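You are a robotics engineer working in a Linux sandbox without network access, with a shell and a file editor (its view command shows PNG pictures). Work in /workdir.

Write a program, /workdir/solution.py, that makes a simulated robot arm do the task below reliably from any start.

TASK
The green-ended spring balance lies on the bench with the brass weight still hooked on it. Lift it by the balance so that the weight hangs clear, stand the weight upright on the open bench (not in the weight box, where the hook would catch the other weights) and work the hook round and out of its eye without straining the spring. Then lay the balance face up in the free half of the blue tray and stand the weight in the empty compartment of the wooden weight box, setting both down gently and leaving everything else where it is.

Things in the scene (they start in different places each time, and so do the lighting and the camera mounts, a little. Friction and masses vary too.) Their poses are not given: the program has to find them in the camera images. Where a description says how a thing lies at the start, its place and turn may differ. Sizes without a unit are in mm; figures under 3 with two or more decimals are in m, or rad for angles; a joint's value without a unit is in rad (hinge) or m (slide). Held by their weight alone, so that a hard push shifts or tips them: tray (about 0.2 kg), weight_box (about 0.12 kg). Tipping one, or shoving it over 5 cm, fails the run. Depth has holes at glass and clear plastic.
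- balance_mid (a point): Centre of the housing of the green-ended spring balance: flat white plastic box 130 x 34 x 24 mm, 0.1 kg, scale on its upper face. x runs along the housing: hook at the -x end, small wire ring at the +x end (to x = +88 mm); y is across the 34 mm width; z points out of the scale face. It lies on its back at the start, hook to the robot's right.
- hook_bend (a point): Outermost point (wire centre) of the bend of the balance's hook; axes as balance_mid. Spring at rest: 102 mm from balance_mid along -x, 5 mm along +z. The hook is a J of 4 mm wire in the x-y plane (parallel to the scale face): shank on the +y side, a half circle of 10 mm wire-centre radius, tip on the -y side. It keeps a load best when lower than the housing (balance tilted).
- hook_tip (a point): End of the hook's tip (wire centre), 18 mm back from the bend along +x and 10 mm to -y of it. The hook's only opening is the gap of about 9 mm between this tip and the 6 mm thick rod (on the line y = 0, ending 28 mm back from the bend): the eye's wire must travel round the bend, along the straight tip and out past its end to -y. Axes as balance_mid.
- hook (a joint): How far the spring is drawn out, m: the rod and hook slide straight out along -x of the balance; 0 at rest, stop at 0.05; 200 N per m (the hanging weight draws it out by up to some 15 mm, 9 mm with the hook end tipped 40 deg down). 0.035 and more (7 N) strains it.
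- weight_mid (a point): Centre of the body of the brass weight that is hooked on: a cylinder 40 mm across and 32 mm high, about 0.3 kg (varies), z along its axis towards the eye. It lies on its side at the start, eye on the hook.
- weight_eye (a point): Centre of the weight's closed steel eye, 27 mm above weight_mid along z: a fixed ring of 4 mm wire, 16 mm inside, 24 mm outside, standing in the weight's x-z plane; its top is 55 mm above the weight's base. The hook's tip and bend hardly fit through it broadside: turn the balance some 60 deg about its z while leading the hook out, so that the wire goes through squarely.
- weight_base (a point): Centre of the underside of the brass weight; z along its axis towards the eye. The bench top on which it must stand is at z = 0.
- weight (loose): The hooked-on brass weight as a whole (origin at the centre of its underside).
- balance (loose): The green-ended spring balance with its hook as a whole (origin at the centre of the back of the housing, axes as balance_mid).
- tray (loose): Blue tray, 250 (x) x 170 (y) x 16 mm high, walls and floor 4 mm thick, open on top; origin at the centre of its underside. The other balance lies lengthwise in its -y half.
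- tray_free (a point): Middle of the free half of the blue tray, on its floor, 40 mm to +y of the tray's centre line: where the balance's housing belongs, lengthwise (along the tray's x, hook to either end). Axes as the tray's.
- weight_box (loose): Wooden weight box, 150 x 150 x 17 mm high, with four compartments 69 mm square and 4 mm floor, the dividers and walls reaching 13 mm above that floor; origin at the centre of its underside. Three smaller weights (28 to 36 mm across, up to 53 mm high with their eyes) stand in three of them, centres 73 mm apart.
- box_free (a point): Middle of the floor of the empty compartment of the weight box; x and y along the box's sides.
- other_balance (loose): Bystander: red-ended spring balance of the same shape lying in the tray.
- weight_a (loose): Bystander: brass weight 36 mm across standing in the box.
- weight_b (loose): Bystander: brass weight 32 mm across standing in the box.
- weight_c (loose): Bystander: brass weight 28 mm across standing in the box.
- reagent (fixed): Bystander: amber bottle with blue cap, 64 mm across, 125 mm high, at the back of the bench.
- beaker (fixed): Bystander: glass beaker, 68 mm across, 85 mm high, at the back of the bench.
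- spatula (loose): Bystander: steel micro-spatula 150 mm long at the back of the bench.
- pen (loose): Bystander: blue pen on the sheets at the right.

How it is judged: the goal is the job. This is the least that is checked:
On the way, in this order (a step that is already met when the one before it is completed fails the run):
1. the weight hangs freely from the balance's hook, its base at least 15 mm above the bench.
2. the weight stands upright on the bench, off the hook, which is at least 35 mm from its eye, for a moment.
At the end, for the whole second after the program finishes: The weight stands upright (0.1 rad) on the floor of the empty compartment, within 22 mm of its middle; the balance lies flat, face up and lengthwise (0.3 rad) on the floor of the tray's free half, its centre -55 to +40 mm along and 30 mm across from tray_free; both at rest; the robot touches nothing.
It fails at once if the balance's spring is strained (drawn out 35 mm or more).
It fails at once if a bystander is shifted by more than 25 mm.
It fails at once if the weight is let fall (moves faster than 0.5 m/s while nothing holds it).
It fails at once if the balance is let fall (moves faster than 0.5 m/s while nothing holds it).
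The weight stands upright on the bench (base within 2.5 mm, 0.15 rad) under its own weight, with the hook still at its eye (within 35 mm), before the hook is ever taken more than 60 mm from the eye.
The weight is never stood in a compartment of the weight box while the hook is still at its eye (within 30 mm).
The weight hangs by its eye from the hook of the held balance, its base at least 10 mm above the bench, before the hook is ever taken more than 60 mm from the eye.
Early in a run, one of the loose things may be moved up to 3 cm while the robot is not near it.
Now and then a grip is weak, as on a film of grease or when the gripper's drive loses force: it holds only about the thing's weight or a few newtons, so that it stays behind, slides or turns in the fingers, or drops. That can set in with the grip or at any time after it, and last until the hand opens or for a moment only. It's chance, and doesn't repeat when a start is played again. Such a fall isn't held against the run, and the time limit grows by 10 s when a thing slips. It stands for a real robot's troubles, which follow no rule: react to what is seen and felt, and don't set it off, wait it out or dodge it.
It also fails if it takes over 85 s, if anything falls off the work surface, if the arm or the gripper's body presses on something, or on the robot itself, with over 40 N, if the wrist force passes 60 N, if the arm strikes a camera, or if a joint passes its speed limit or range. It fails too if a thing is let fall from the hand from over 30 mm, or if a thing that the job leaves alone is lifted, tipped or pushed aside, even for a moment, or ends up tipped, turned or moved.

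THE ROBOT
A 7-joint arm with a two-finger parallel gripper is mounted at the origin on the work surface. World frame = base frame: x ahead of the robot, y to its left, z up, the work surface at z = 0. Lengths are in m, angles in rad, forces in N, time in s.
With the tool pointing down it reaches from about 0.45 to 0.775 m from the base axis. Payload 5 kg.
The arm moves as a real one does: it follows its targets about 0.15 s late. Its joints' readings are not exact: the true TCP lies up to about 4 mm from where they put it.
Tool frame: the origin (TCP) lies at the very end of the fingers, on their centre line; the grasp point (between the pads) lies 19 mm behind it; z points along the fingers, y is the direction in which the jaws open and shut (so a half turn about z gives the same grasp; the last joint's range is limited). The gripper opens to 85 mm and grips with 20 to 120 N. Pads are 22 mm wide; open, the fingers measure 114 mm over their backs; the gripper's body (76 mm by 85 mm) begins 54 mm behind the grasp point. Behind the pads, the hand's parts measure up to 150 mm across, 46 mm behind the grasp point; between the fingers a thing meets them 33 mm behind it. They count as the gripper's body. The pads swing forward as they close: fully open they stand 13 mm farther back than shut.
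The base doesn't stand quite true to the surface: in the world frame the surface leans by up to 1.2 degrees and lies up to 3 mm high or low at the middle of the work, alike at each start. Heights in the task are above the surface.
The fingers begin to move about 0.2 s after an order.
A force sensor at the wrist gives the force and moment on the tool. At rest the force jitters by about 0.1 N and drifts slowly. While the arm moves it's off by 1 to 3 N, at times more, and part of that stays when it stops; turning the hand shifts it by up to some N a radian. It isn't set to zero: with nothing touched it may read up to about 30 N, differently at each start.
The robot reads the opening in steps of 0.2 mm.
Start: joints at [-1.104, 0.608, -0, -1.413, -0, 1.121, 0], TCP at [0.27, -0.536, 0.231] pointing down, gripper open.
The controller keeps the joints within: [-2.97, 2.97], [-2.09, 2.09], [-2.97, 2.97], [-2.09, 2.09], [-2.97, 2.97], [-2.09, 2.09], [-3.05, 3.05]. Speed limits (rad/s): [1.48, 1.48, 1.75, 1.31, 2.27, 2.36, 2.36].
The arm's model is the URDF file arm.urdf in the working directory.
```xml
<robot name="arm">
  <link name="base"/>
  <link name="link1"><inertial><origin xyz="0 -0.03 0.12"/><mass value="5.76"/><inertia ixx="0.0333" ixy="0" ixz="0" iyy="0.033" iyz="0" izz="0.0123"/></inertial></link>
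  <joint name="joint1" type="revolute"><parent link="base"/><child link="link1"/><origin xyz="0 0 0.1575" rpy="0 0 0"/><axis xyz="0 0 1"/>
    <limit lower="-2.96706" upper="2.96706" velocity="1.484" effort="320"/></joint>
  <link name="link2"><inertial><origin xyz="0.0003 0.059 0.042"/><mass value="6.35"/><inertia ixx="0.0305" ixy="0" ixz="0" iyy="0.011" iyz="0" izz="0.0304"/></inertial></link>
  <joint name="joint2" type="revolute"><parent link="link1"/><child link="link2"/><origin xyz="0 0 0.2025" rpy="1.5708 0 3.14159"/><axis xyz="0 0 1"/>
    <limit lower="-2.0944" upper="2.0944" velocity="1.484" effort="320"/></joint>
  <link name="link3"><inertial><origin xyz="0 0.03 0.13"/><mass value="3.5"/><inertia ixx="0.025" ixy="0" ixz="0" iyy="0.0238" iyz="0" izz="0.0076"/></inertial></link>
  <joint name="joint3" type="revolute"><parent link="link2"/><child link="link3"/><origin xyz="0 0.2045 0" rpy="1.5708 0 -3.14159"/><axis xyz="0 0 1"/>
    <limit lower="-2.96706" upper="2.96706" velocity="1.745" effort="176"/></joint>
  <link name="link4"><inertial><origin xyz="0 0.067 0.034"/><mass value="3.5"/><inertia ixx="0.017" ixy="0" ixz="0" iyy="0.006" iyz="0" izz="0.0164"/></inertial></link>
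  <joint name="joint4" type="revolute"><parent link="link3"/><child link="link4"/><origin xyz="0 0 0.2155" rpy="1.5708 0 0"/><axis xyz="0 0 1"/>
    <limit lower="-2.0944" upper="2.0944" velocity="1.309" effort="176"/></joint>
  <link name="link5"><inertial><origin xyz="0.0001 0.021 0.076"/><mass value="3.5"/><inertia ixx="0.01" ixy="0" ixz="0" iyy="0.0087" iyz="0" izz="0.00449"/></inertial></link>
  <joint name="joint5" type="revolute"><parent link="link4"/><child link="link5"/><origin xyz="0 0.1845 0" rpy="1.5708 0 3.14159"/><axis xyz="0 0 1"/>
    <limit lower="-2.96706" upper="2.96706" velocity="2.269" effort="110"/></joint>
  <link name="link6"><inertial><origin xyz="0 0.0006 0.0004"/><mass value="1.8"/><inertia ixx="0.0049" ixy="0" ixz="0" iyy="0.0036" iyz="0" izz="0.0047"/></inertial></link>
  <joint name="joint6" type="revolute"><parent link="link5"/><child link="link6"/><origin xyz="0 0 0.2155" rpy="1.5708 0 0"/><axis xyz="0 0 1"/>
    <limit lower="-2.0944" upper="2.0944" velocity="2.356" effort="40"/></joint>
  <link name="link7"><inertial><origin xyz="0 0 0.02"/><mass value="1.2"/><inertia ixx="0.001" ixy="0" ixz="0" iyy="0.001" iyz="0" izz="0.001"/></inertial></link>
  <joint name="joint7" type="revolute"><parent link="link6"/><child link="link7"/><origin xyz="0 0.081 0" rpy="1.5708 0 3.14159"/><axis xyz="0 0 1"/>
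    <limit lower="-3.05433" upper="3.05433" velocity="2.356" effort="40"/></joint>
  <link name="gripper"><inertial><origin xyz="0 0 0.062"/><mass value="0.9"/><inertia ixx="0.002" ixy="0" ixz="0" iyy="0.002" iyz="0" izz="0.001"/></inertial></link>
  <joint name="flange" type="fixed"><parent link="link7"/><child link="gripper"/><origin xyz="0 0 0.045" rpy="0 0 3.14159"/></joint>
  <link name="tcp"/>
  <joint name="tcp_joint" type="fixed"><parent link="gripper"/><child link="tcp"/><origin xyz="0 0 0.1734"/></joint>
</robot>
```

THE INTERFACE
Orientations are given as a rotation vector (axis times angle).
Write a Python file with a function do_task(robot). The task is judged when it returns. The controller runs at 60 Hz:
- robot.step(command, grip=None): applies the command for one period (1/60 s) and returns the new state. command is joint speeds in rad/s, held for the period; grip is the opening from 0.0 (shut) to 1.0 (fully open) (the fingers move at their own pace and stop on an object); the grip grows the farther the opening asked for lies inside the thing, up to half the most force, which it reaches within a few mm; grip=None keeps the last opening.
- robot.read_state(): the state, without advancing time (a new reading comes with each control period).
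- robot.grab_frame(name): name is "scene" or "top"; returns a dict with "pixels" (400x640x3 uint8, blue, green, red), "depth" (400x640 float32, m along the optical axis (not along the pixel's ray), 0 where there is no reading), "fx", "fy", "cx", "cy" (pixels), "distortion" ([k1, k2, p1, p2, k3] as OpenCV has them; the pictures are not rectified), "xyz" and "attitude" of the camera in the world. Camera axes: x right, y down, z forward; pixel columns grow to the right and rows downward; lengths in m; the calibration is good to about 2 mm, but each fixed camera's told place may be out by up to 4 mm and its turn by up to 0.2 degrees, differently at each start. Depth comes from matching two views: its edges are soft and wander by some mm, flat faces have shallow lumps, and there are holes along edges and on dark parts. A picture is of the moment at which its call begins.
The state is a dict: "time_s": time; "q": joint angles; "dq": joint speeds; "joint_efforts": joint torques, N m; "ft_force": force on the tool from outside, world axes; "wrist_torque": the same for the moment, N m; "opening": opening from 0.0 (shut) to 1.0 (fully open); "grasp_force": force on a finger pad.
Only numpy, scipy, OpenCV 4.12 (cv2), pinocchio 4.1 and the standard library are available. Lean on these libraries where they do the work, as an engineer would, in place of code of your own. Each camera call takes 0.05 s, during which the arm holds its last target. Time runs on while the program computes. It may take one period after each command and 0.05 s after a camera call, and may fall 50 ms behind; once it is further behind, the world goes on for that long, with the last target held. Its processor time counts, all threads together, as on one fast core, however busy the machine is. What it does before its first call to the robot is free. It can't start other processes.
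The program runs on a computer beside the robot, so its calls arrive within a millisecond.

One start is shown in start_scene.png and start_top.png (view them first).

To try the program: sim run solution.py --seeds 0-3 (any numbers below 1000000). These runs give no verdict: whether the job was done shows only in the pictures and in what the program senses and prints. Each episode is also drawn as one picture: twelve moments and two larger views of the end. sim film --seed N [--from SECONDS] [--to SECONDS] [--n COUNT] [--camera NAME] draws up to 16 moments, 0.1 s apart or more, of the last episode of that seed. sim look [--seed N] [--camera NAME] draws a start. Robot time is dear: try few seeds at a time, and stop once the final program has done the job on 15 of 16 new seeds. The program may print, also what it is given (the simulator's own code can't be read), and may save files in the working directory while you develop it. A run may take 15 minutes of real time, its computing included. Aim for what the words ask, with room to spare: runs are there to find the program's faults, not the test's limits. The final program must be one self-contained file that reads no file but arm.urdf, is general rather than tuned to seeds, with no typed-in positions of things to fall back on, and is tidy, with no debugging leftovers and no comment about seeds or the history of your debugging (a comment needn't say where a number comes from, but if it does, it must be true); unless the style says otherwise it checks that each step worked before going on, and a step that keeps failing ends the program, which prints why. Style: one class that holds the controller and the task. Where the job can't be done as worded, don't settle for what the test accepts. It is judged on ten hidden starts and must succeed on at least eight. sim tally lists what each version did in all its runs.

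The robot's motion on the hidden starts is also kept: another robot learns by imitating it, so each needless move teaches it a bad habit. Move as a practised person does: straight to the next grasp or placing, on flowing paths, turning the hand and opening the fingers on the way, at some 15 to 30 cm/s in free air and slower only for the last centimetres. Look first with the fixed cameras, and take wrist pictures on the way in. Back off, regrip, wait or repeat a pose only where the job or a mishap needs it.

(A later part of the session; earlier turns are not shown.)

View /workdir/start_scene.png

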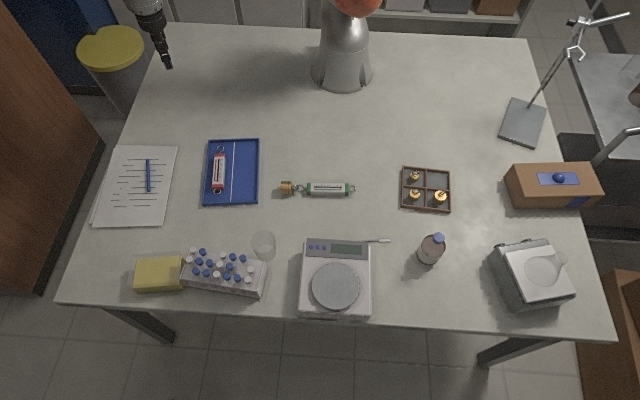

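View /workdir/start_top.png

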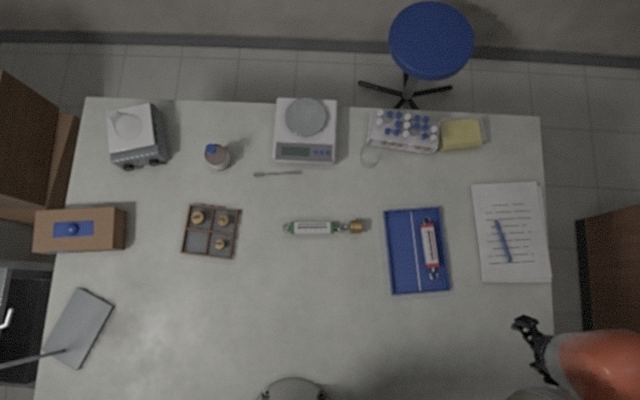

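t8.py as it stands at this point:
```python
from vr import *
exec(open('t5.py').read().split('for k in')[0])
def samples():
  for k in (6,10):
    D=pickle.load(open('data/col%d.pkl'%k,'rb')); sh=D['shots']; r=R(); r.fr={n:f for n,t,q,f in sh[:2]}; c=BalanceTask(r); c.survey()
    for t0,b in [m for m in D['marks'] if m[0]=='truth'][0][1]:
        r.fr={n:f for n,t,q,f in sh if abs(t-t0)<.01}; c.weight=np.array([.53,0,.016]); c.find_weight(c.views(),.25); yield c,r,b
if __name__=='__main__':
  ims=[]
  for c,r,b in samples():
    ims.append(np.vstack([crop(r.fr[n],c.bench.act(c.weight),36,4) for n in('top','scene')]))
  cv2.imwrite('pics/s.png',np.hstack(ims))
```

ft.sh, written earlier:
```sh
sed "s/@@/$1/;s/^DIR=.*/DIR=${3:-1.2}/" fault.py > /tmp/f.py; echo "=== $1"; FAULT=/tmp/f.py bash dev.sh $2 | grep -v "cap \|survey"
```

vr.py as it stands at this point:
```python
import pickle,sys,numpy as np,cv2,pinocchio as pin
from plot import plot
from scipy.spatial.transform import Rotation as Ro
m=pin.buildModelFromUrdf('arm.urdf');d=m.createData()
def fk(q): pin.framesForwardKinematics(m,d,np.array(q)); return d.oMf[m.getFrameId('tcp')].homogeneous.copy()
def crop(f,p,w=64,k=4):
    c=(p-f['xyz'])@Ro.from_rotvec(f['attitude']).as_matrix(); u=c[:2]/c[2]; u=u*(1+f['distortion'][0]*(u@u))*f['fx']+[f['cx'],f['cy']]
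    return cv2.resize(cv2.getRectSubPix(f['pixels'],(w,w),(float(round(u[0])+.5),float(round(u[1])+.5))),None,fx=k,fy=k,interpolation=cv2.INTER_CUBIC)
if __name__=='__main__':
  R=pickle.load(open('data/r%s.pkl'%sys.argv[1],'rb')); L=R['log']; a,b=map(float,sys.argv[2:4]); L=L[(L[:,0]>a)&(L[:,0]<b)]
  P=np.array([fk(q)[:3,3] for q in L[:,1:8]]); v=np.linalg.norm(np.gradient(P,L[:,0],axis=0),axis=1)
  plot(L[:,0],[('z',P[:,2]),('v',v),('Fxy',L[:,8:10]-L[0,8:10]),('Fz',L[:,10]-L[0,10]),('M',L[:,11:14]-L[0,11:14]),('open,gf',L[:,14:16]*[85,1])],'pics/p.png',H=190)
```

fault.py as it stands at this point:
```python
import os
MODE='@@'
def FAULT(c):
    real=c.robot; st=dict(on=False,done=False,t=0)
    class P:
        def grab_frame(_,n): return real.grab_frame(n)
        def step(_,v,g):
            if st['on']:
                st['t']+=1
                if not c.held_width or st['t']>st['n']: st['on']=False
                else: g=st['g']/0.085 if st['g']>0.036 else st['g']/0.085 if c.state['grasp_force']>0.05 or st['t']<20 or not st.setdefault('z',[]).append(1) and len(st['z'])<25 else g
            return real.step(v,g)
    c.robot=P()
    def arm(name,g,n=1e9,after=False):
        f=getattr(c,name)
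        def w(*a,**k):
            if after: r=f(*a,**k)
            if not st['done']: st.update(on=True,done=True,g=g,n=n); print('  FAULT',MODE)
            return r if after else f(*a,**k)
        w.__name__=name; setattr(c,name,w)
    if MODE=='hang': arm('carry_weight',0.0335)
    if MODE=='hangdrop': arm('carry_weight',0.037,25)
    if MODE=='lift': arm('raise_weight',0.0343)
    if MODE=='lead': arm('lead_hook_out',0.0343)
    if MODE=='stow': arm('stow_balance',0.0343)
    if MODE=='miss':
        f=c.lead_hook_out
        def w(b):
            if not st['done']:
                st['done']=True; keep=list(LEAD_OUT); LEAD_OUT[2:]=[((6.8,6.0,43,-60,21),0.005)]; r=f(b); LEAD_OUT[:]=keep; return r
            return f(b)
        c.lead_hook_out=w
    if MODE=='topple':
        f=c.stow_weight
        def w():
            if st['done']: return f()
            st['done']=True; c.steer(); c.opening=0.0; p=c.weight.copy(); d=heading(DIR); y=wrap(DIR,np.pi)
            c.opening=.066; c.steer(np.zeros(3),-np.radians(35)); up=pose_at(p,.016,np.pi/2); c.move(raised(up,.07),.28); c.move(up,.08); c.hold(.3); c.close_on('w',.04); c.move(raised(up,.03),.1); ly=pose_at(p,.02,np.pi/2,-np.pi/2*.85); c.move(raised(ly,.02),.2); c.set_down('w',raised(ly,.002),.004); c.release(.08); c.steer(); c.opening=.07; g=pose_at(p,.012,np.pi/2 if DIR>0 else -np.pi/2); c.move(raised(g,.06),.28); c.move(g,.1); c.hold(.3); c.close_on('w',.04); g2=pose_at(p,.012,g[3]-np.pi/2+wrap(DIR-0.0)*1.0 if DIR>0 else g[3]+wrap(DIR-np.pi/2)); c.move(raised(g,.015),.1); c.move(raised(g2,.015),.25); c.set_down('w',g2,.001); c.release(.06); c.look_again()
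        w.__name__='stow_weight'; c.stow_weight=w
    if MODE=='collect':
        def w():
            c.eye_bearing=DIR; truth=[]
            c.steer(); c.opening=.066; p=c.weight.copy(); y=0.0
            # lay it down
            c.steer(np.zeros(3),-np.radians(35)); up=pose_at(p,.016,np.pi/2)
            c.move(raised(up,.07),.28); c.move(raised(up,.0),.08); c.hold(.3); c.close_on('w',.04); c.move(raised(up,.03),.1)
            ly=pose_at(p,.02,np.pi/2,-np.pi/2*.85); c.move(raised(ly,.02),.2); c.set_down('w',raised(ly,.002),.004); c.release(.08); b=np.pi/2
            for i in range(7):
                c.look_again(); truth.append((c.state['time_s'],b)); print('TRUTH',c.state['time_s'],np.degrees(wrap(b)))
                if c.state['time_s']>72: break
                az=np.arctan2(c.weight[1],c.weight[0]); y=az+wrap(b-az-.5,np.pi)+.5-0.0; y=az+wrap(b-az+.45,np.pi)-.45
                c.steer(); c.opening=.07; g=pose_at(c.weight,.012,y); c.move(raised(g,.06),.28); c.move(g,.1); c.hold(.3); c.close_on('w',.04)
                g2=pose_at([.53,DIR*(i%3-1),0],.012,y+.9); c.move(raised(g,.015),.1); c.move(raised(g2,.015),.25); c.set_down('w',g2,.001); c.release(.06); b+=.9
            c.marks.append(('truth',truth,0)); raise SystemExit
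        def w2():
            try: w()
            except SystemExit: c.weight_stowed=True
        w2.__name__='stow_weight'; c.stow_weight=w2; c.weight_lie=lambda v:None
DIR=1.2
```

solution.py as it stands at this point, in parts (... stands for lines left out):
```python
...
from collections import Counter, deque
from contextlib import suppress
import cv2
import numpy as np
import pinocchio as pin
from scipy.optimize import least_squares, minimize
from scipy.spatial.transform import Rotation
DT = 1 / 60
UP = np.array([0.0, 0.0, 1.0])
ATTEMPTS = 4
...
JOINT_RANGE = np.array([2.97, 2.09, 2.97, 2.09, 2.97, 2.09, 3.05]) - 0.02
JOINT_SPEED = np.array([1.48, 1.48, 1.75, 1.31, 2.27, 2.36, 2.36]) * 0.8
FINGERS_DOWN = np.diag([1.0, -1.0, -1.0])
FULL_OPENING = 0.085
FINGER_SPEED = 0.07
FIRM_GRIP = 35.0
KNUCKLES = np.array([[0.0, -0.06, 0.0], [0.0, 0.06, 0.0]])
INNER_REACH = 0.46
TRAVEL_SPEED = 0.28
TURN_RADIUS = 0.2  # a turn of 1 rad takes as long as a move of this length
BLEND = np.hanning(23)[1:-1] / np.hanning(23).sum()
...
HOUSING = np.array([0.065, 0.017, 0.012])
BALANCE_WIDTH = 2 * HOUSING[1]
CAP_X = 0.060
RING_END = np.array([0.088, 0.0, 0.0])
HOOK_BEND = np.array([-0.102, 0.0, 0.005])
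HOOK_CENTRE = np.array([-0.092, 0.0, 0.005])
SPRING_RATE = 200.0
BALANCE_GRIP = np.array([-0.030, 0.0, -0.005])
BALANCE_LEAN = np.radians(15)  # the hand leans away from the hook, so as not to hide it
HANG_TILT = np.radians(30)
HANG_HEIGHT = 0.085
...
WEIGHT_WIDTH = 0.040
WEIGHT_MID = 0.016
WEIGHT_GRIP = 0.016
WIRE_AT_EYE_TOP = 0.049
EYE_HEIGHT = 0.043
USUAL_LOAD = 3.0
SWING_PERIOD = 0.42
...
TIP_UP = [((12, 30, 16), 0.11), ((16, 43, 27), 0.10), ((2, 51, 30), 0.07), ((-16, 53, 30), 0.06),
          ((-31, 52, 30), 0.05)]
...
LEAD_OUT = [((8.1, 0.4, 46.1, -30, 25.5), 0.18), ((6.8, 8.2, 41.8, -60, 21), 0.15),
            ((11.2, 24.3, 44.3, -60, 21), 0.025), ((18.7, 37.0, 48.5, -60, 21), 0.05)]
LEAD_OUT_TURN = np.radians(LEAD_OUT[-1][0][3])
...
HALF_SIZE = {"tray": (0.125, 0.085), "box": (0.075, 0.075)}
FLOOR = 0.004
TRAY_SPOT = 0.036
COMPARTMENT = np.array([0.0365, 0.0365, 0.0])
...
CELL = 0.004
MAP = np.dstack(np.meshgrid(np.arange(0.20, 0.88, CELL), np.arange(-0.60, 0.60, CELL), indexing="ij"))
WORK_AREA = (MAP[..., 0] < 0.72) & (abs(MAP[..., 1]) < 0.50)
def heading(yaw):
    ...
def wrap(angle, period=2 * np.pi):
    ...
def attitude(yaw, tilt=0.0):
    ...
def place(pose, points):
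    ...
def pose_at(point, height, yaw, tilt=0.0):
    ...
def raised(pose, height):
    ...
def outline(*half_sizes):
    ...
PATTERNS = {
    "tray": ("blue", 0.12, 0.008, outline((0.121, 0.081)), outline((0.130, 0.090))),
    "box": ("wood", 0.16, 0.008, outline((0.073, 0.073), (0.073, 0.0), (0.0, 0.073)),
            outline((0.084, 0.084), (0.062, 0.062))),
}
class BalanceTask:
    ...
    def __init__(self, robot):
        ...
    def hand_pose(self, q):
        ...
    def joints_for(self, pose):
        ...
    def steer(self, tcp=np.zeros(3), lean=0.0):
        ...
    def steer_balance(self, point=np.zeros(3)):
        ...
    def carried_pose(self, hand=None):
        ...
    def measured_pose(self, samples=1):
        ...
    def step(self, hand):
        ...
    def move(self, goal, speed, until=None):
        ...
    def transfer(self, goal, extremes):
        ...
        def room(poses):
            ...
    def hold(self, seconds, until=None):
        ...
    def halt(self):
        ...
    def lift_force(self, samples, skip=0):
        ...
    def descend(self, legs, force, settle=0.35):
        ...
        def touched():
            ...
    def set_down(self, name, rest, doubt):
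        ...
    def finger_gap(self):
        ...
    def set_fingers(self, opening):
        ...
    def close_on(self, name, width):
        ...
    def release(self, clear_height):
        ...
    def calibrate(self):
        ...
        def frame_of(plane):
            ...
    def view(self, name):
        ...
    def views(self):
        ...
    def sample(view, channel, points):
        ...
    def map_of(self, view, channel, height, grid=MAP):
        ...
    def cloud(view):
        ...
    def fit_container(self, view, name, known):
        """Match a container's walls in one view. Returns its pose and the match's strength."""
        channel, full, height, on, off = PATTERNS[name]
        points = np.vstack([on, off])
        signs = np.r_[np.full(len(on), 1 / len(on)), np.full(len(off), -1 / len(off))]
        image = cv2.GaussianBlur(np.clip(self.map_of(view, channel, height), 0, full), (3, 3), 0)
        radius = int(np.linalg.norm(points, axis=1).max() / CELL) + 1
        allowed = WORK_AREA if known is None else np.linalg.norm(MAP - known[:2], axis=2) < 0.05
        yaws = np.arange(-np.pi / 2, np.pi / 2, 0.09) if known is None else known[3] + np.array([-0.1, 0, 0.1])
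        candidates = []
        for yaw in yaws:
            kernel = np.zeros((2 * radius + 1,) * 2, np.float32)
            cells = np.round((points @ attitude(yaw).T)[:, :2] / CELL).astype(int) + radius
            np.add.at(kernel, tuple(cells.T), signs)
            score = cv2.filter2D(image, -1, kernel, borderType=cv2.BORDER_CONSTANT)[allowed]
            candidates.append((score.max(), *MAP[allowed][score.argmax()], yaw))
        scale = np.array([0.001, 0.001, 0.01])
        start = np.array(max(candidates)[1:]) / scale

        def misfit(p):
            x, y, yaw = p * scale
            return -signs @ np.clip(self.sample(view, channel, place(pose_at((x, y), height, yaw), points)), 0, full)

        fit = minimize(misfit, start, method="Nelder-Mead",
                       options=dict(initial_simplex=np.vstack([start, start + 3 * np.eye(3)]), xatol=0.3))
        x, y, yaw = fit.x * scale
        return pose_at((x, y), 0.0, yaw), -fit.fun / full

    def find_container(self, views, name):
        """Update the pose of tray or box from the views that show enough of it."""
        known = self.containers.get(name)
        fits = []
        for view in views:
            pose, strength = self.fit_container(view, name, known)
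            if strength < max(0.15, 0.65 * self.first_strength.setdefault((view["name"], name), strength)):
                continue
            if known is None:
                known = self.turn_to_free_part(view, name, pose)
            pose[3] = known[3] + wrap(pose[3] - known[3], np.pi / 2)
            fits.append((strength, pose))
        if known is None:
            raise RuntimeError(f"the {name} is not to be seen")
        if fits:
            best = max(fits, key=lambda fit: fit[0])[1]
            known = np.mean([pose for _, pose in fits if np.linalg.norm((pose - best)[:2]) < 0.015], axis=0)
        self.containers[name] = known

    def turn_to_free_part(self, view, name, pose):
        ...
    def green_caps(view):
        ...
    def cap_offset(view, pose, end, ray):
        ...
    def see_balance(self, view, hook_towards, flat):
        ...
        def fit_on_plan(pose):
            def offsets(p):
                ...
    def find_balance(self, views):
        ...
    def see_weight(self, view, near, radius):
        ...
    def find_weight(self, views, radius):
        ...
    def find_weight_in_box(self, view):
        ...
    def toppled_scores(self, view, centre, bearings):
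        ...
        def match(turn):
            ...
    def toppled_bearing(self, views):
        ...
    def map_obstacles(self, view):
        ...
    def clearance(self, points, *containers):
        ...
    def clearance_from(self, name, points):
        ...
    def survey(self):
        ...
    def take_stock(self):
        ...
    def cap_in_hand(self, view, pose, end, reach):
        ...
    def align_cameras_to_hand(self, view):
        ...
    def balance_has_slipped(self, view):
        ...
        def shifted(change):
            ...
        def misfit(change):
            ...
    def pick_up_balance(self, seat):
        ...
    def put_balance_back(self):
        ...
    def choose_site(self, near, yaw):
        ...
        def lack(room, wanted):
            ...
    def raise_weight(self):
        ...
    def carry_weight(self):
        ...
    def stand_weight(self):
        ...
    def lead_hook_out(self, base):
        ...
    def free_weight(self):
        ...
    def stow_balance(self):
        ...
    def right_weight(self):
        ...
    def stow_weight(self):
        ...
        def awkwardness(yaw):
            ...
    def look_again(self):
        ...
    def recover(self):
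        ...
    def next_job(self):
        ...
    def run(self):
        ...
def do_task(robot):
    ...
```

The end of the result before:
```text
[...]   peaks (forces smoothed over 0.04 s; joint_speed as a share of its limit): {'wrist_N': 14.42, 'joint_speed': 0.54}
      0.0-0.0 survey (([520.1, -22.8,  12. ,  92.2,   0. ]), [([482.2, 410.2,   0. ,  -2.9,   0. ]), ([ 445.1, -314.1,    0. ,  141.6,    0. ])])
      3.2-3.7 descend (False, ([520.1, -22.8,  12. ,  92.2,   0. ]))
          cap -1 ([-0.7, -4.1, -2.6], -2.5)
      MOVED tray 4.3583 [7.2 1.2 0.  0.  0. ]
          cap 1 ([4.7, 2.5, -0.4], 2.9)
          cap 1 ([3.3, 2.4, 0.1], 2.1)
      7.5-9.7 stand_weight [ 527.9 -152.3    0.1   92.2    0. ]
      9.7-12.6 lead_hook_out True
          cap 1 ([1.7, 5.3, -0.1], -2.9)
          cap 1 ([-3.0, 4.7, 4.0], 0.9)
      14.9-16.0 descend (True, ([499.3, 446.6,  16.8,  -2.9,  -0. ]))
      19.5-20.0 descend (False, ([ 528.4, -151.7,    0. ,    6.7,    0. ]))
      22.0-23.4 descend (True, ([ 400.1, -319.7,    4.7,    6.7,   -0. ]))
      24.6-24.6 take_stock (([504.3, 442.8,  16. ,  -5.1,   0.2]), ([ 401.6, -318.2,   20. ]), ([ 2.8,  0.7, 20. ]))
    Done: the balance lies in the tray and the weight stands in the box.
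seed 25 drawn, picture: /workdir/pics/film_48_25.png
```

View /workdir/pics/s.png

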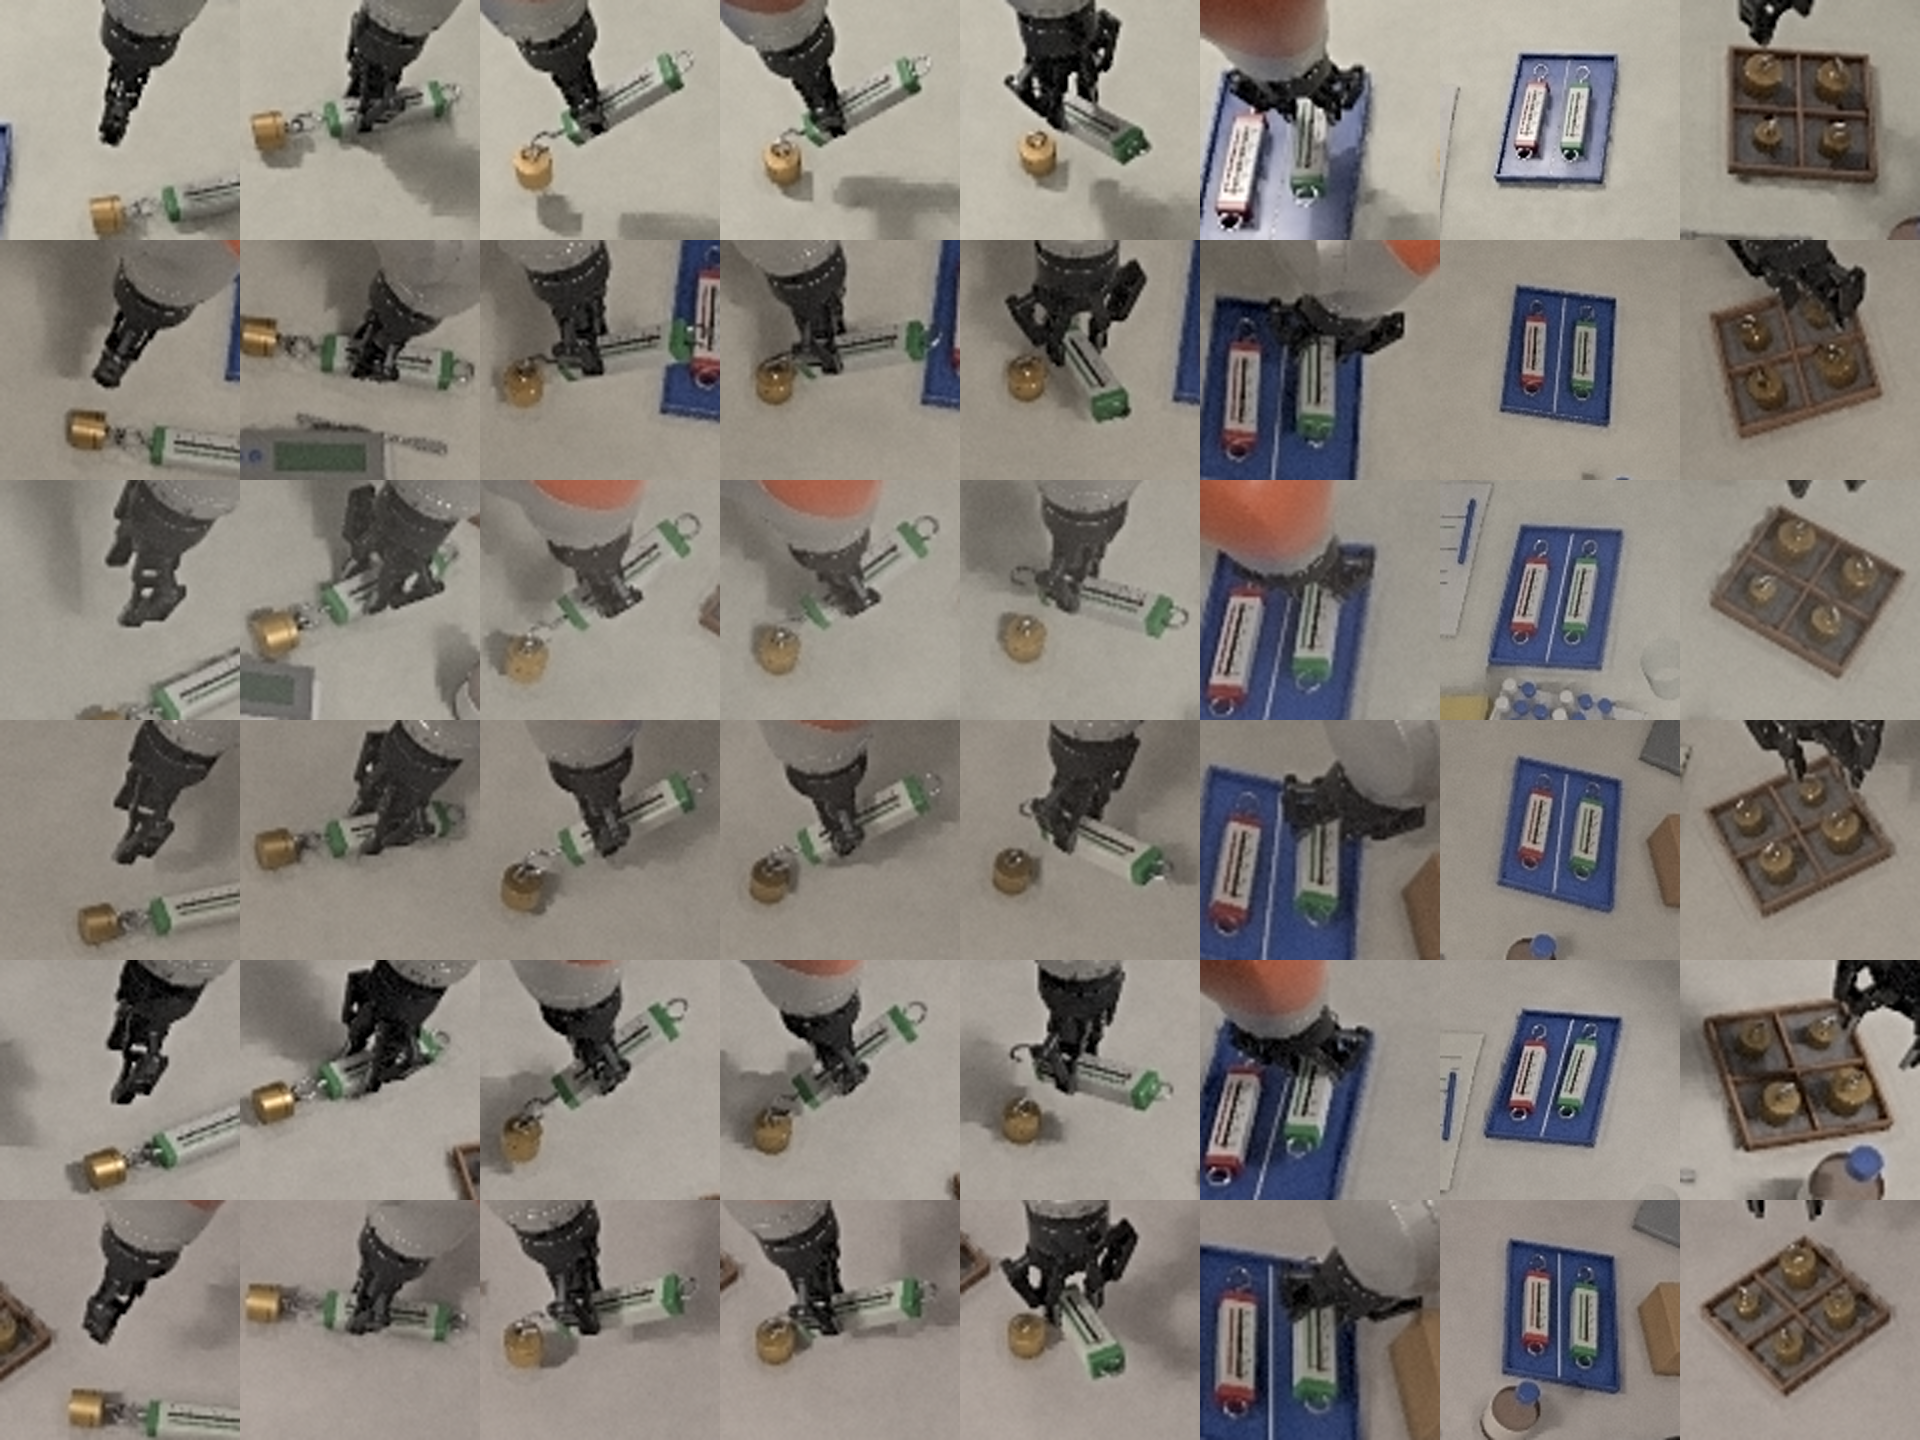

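```bash
cd /workdir; cat > t12.py <<'E'
from t8 import *
for k in (20,21,22,23,24,25,8,9,11,13):
    D=pickle.load(open('data/r%s.pkl'%k,'rb')); sh=D['shots']; r=R(); r.fr={n:f for n,t,q,f in sh[:2]}; c=BalanceTask(r); c.survey(); out={}
    for n,t,q,f in sh[2:]:
        if n=='scene' and t<11.5 or t>20 or t==0:
            r.fr[n]=f; v=c.view(n)
            for nm in PATTERNS:
                p,s=c.fit_container(v,nm,c.containers[nm])
                if s>.65*c.first_strength[n,nm]: out.setdefault(nm,[]).append((p-c.containers[nm])[[0,1,3]]*[1e3,1e3,57])
    print(k,*[(nm,abs(np.array(o)).max(0)) for nm,o in out.items()])
E
python3 t12.py | sed s/array//g; python3 - <<'E'
exec(open('ed.py').read())
rep('''        start = np.array(max(candidates)[1:]) / scale

''','''        start = np.array(max(candidates)[1:]) / scale
        if name == "tray":
            # Its outline is the foot of the walls that face the camera and the rim of the others.
            extent = points[:, :2] / HALF_SIZE[name]
            outward = extent * (abs(extent) == abs(extent).max(axis=1, keepdims=True))
            sight = (start[:2] * scale[:2] - view["origin"][:2]) @ attitude(start[2] * scale[2])[:2, :2]
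            points[:, 2] = height * np.sign(outward @ sight)

''')
save()
E
echo; python3 t12.py | sed s/array//g; python3 vr.py 23 18.5 23.5
```

View /workdir/pics/p.png

```text
20 ('tray', ([0.9, 1.4, 0.5])) ('box', ([2.6, 2.4, 2. ]))
21 ('tray', ([3.8, 1.8, 0.4])) ('box', ([2. , 0.9, 3.1]))
22 ('tray', ([0.5, 0.4, 0.3])) ('box', ([1.5, 3.1, 1.4]))
23 ('tray', ([3.4, 0.7, 0.2])) ('box', ([2. , 3.9, 2. ]))
24 ('tray', ([4.7, 0.5, 0.3])) ('box', ([1.2, 0.8, 0.3]))
25 ('tray', ([1.8, 1.6, 0.2])) ('box', ([28.4, 38.8,  1.2]))
8 ('tray', ([2.7, 0.7, 0.3])) ('box', ([2.2, 1.7, 0.5]))
9 ('tray', ([5.3, 1.8, 1.2])) ('box', ([1.3, 0.6, 0.9]))
11 ('tray', ([3.4, 1.3, 0.5])) ('box', ([17. , 34.7,  1.8]))
13 ('tray', ([0.6, 1. , 0.2])) ('box', ([36.4, 34. ,  5.5]))

20 ('tray', ([0.5, 1.6, 0.2])) ('box', ([2.6, 2.4, 2. ]))
21 ('tray', ([3.3, 1.2, 0.7])) ('box', ([2. , 0.9, 3.1]))
22 ('tray', ([1.3, 0.3, 0.1])) ('box', ([1.5, 3.1, 1.4]))
23 ('tray', ([1.3, 0.2, 0.2])) ('box', ([2. , 3.9, 2. ]))
24 ('tray', ([1. , 0.4, 0.2])) ('box', ([1.2, 0.8, 0.3]))
25 ('tray', ([2.6, 2.9, 0.3])) ('box', ([28.4, 38.8,  1.2]))
8 ('tray', ([2.3, 3.7, 0.2])) ('box', ([2.2, 1.7, 0.5]))
9 ('tray', ([2.1, 1.4, 0.3])) ('box', ([1.3, 0.6, 0.9]))
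11 ('tray', ([1.1, 0.6, 0.1])) ('box', ([17. , 34.7,  1.8]))
13 ('tray', ([0.7, 1.5, 0.3])) ('box', ([36.4, 34. ,  5.5]))
```

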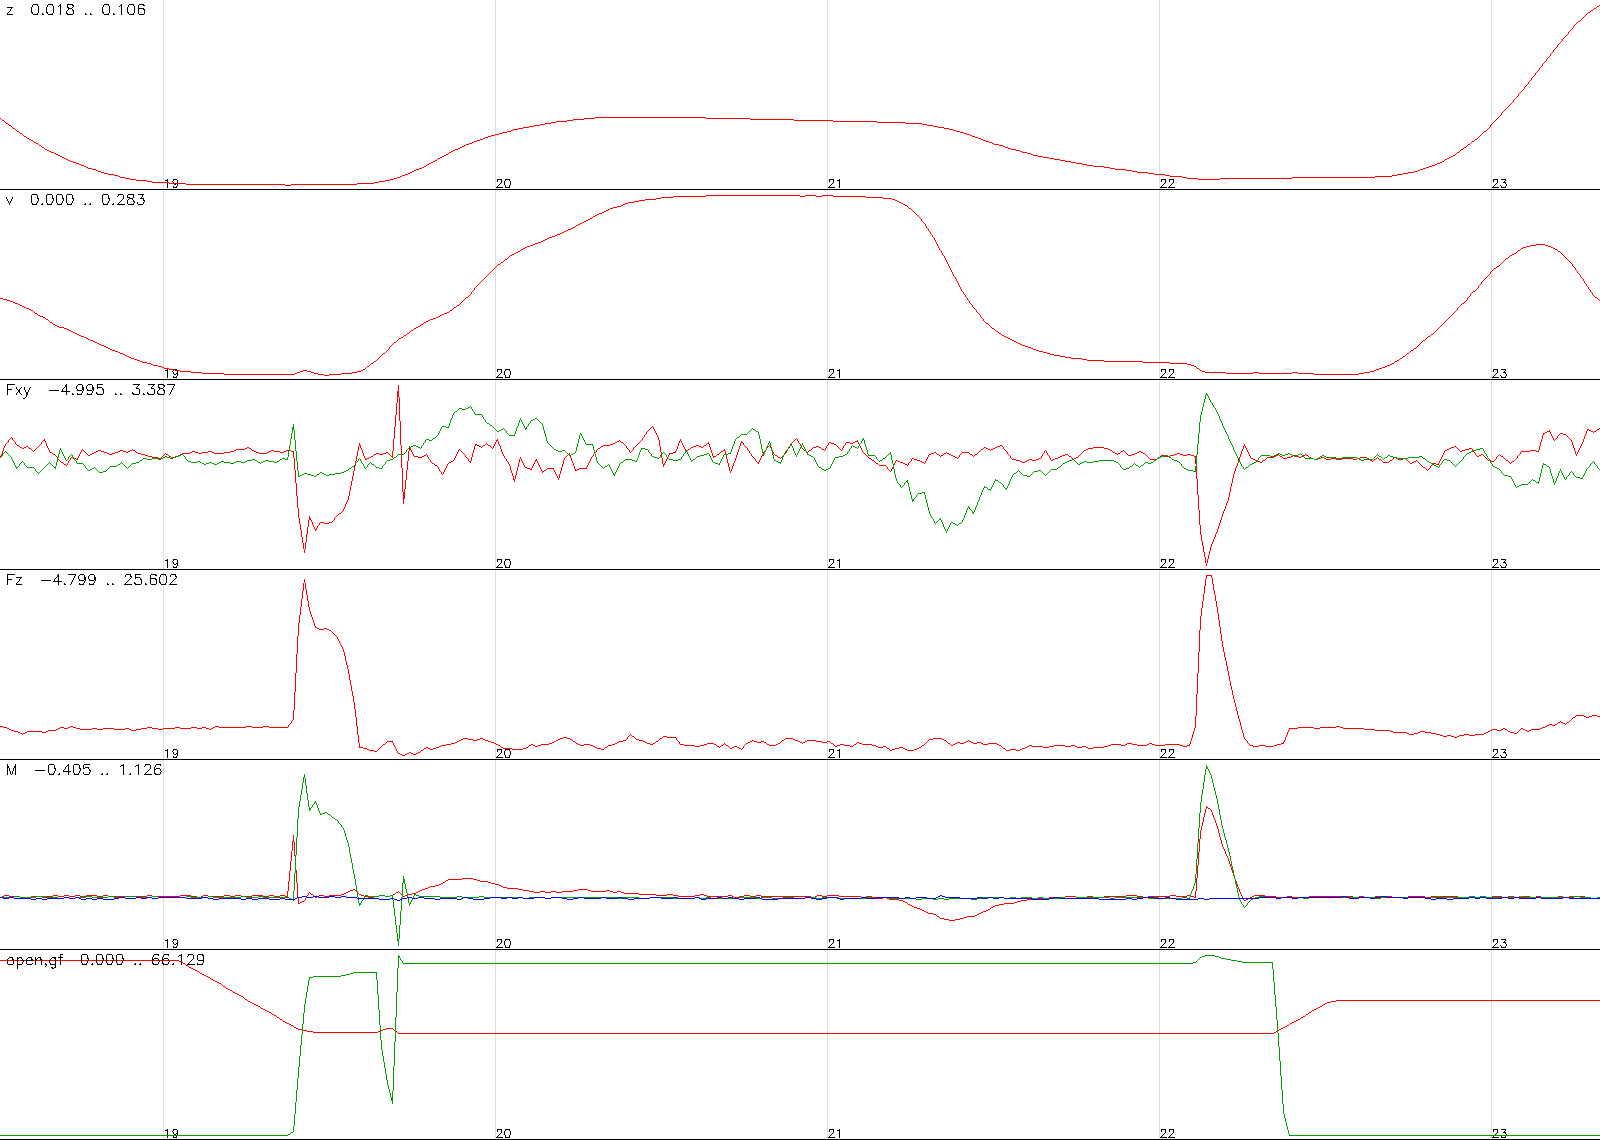

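```bash
cd /workdir; cat > t12.py <<'E'
from t8 import *
for k in (1,2,3,4,5,7,8,9,11,12,13,20,21,22,23,24,25):
    D=pickle.load(open('data/r%s.pkl'%k,'rb')); sh=D['shots']; r=R(); r.fr={n:f for n,t,q,f in sh[:2]}; c=BalanceTask(r); c.survey(); good={nm:[] for nm in PATTERNS}; bad=[]
    for n,t,q,f in sh[2:]:
        r.fr[n]=f; v=c.view(n)
        for nm in PATTERNS:
            p,s=c.fit_container(v,nm,c.containers[nm]); e=np.linalg.norm((p-c.containers[nm])[:2])*1e3; rel=s/c.first_strength[n,nm]
            if e>6:
                if rel>.4: bad.append('%s/%s t%.0f e%.0f s%.2f rel%.2f'%(nm,n,t,e,s,rel))
            else: good[nm].append(int(rel*100))
    print(k,'first',np.round(list(c.first_strength.values()),2)*100,'box good',good['box'],'BAD',bad)
E
python3 t12.py
```

```text
1 first [77. 79. 49. 60.] box good [100, 101, 99, 98, 99, 100, 99, 98, 99, 98, 98, 68, 91] BAD []
2 first [69. 75. 49. 49.] box good [109, 113, 99, 95, 100, 104, 95, 98, 100, 101, 98, 103, 93] BAD ['box/top t45 e73 s0.30 rel0.62']
3 first [79. 75. 46. 69.] box good [101, 104, 100, 100, 98, 101, 97, 100, 96, 95] BAD []
4 first [77. 64. 37. 54.] box good [93, 93, 95, 96, 96, 95, 101, 93, 101, 95, 99, 94, 91] BAD []
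5 first [78. 79. 42. 68.] box good [101, 104, 102, 111, 101, 102, 94, 104, 92, 100, 100, 95, 94, 95, 94, 96] BAD ['box/top t37 e42 s0.18 rel0.42']
7 first [80. 77. 44. 35.] box good [97, 102, 98, 95, 96, 97, 97, 101, 96, 98, 99, 98, 101, 97, 94] BAD ['box/top t34 e53 s0.25 rel0.57']
8 first [75. 57. 41. 50.] box good [111, 112, 108, 105, 112, 111, 103, 110, 34, 107] BAD []
9 first [72. 81. 47. 72.] box good [104, 103, 102, 104, 104, 105, 104, 104, 104, 92, 103, 94] BAD ['box/top t8 e37 s0.31 rel0.67', 'box/top t29 e46 s0.21 rel0.44']
11 first [75. 78. 48. 55.] box good [80, 84, 99, 106, 100, 98, 101, 96] BAD ['box/scene t3 e42 s0.30 rel0.55', 'box/scene t8 e39 s0.41 rel0.75', 'box/scene t10 e34 s0.45 rel0.83']
12 first [76. 69. 54. 61.] box good [96, 98, 95, 98, 102, 101, 102, 102, 101, 101, 106, 97, 98, 89] BAD ['box/top t10 e52 s0.24 rel0.44', 'box/top t29 e68 s0.29 rel0.53']
13 first [62. 79. 30. 74.] box good [102, 103, 104, 105, 102, 102, 98, 102, 88] BAD ['box/top t23 e50 s0.24 rel0.81']
20 first [44. 72. 44. 59.] box good [95, 98, 93, 91, 95, 96, 90, 99, 81] BAD ['box/top t22 e28 s0.20 rel0.46']
21 first [53. 72. 44. 58.] box good [98, 103, 97, 98, 100, 98, 98, 100, 87] BAD []
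22 first [80. 74. 50. 40.] box good [107, 96, 103, 103, 104, 101, 96, 101, 58, 97] BAD []
23 first [77. 76. 42. 54.] box good [99, 99, 95, 96, 96, 96, 98, 96, 95] BAD ['box/top t23 e46 s0.18 rel0.42']
24 first [71. 80. 55. 75.] box good [97, 97, 98, 98, 99, 101, 96, 100, 93, 87] BAD []
25 first [58. 78. 30. 60.] box good [98, 98, 98, 98, 99, 100, 101, 101, 90] BAD ['box/top t25 e48 s0.23 rel0.78']
```

```bash
cd /workdir; python3 - <<'E'
exec(open('ed.py').read())
rep('''            if strength < max(0.15, 0.65 * self.first_strength.setdefault((view["name"], name), strength)):
                continue
''','''            # A box partly hidden by the arm also fits, less well, half a compartment off.
            jumped = name == "box" and known is not None and np.linalg.norm((pose - known)[:2]) > 0.012
            usual = self.first_strength.setdefault((view["name"], name), strength)
            if strength < max(0.15, (0.87 if jumped else 0.65) * usual):
                continue
''')
save()
s=open('fault.py').read()
s=s.replace("    if MODE=='miss':","""    if MODE=='moved':
        f0=c.survey
        def sv():
            f0(); c.balance+=[.02,-.022,0,.12,0]; c.weight+=[.02,-.022,0]; c.containers['tray']+=[-.02,.022,0,.08,0]; c.containers['box']+=[.022,.02,0,-.1,0]
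        c.survey=sv
    if MODE=='tray':
        f1=c.take_stock
        def ts():
            f1()
            if not st['done']: st['done']=True; c.balance_stowed=False
        c.take_stock=ts
    if MODE=='miss':""")
open('fault.py','w').write(s)
E
bash ft.sh moved 11; bash ft.sh tray 21; bash ft.sh hang 3
```

```text
=== moved
seed 11: ran (30.67 s, 0.38 s of it while the program computed)
  peaks (forces smoothed over 0.04 s; joint_speed as a share of its limit): {'wrist_N': 14.57, 'joint_speed': 0.46}
      3.1-3.7 descend (False, ([589.6, -90.4,  12. ,  89.4,   0. ]))
      MOVED tray 4.2917 [ 22.  -22.3   0.   -4.4   0. ]
      4.3-5.0 raise_weight !! the load has left the fingers
    Mishap: the load has left the fingers.
      MOVED box 6.7583 [-18.7 -20.5   0.    5.8   0. ]
      6.8-6.8 take_stock (([587.8, -90. ,  12. ,  88.8,   0. ]), ([ 584.5, -222.1,   16. ]), ([152.7, -31.2,  16. ]))
      8.3-8.9 descend (False, ([587.8, -90. ,  12. ,  88.8,   0. ]))
      12.8-15.1 stand_weight [ 535.9 -136.6   -0.1   88.8    0. ]
      15.1-18.0 lead_hook_out True
      20.1-21.4 descend (True, ([450.8, 429.5,  16.3, -10.6,  -0. ]))
      24.7-25.2 descend (False, ([ 537.2, -137.3,    0. ,  -21.5,    0. ]))
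      26.6-28.0 descend (True, ([ 433.5, -190.5,    4.3,  -21.5,   -0. ]))
      29.2-29.2 toppled_bearing None
      29.2-29.2 take_stock (([452.7, 426.6,  16. , -11.1,   0. ]), ([ 433.7, -188.9,   20. ]), ([-0.7, -0.4, 20. ]))
    Done: the balance lies in the tray and the weight stands in the box.
seed 11 drawn, picture: /workdir/pics/film_49_11.png
=== tray
seed 21: ran (32.01 s, 0.29 s of it while the program computed)
  peaks (forces smoothed over 0.04 s; joint_speed as a share of its limit): {'wrist_N': 17.57, 'joint_speed': 0.49}
      3.8-4.3 descend (False, ([642. , 111.4,  12. ,  80.9,   0. ]))
      8.1-10.2 stand_weight [528.3 -37.3   1.8  80.9   0. ]
      10.2-13.1 lead_hook_out True
      14.4-15.4 descend (True, ([452. , 265.1,  18.5,  -9.6,  -0. ]))
      17.8-18.3 descend (False, ([528.2, -34.8,   0. , -25. ,   0. ]))
      20.3-21.4 descend (True, ([ 588.5, -309.4,    6.2,  -25. ,   -0. ]))
      22.6-22.6 toppled_bearing None
      22.6-22.6 take_stock (([451.4, 265.7,  16.3, -10.3,  -0. ]), ([ 589.4, -305.6,   20. ]), ([ 1.9,  3.1, 20. ]))
      25.4-26.0 descend (False, ([451.4, 265.7,  16.3, -10.3,  -0. ]))
      27.5-28.6 descend (True, ([450.6, 264.5,  17. ,  -9.4,  -0. ]))
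      30.5-30.5 toppled_bearing None
      30.5-30.5 take_stock (([450.3, 264.9,  16. , -10.4,   1.7]), ([ 589.7, -305.9,   20. ]), ([ 0.3,  3.5, 20. ]))
    Done: the balance lies in the tray and the weight stands in the box.
seed 21 drawn, picture: /workdir/pics/film_50_21.png
=== hang
seed 3: ran (36.37 s, 0.3 s of it while the program computed)
  peaks (forces smoothed over 0.04 s; joint_speed as a share of its limit): {'wrist_N': 15.03, 'joint_speed': 0.5}
      3.3-3.9 descend (False, ([617.6, -23.6,  12. ,  73.4,   0. ]))
      FAULT hang
      7.6-8.8 stand_weight !! the balance slipped in the fingers
    Mishap: the balance slipped in the fingers.
      8.8-11.9 descend (True, ([534.5, -98.3,  43. ,  73.4,  -7.9]))
      8.8-11.9 put_balance_back None
      13.8-13.8 take_stock (([564.3,   0.2,  19.6,  72.5,  -6.4]), ([536.6, -94.5,  16. ]), ([  22.5, -497.7,   16. ]))
      15.2-15.7 descend (False, ([564.3,   0.2,  19.6,  72.5,  -6.4]))
      19.1-21.6 stand_weight [526.8 -99.6  -1.9  72.5   0. ]
      21.6-24.5 lead_hook_out True
      25.7-27.0 descend (True, ([ 456.6, -250.1,   15.5,    1.6,   -0. ]))
      28.9-29.4 descend (False, ([ 526.4, -101.8,    0. ,  -17. ,    0. ]))
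      32.6-33.7 descend (True, ([515.2, 401.4,   6.4, -17. ,  -0. ]))
      34.9-34.9 toppled_bearing None
      34.9-34.9 take_stock (([ 457.9, -253.7,   16. ,    2.4,   -1.1]), ([516.7, 398.1,  20. ]), ([ 1. , -3.5, 20. ]))
    Done: the balance lies in the tray and the weight stands in the box.
seed 3 drawn, picture: /workdir/pics/film_51_3.png
```

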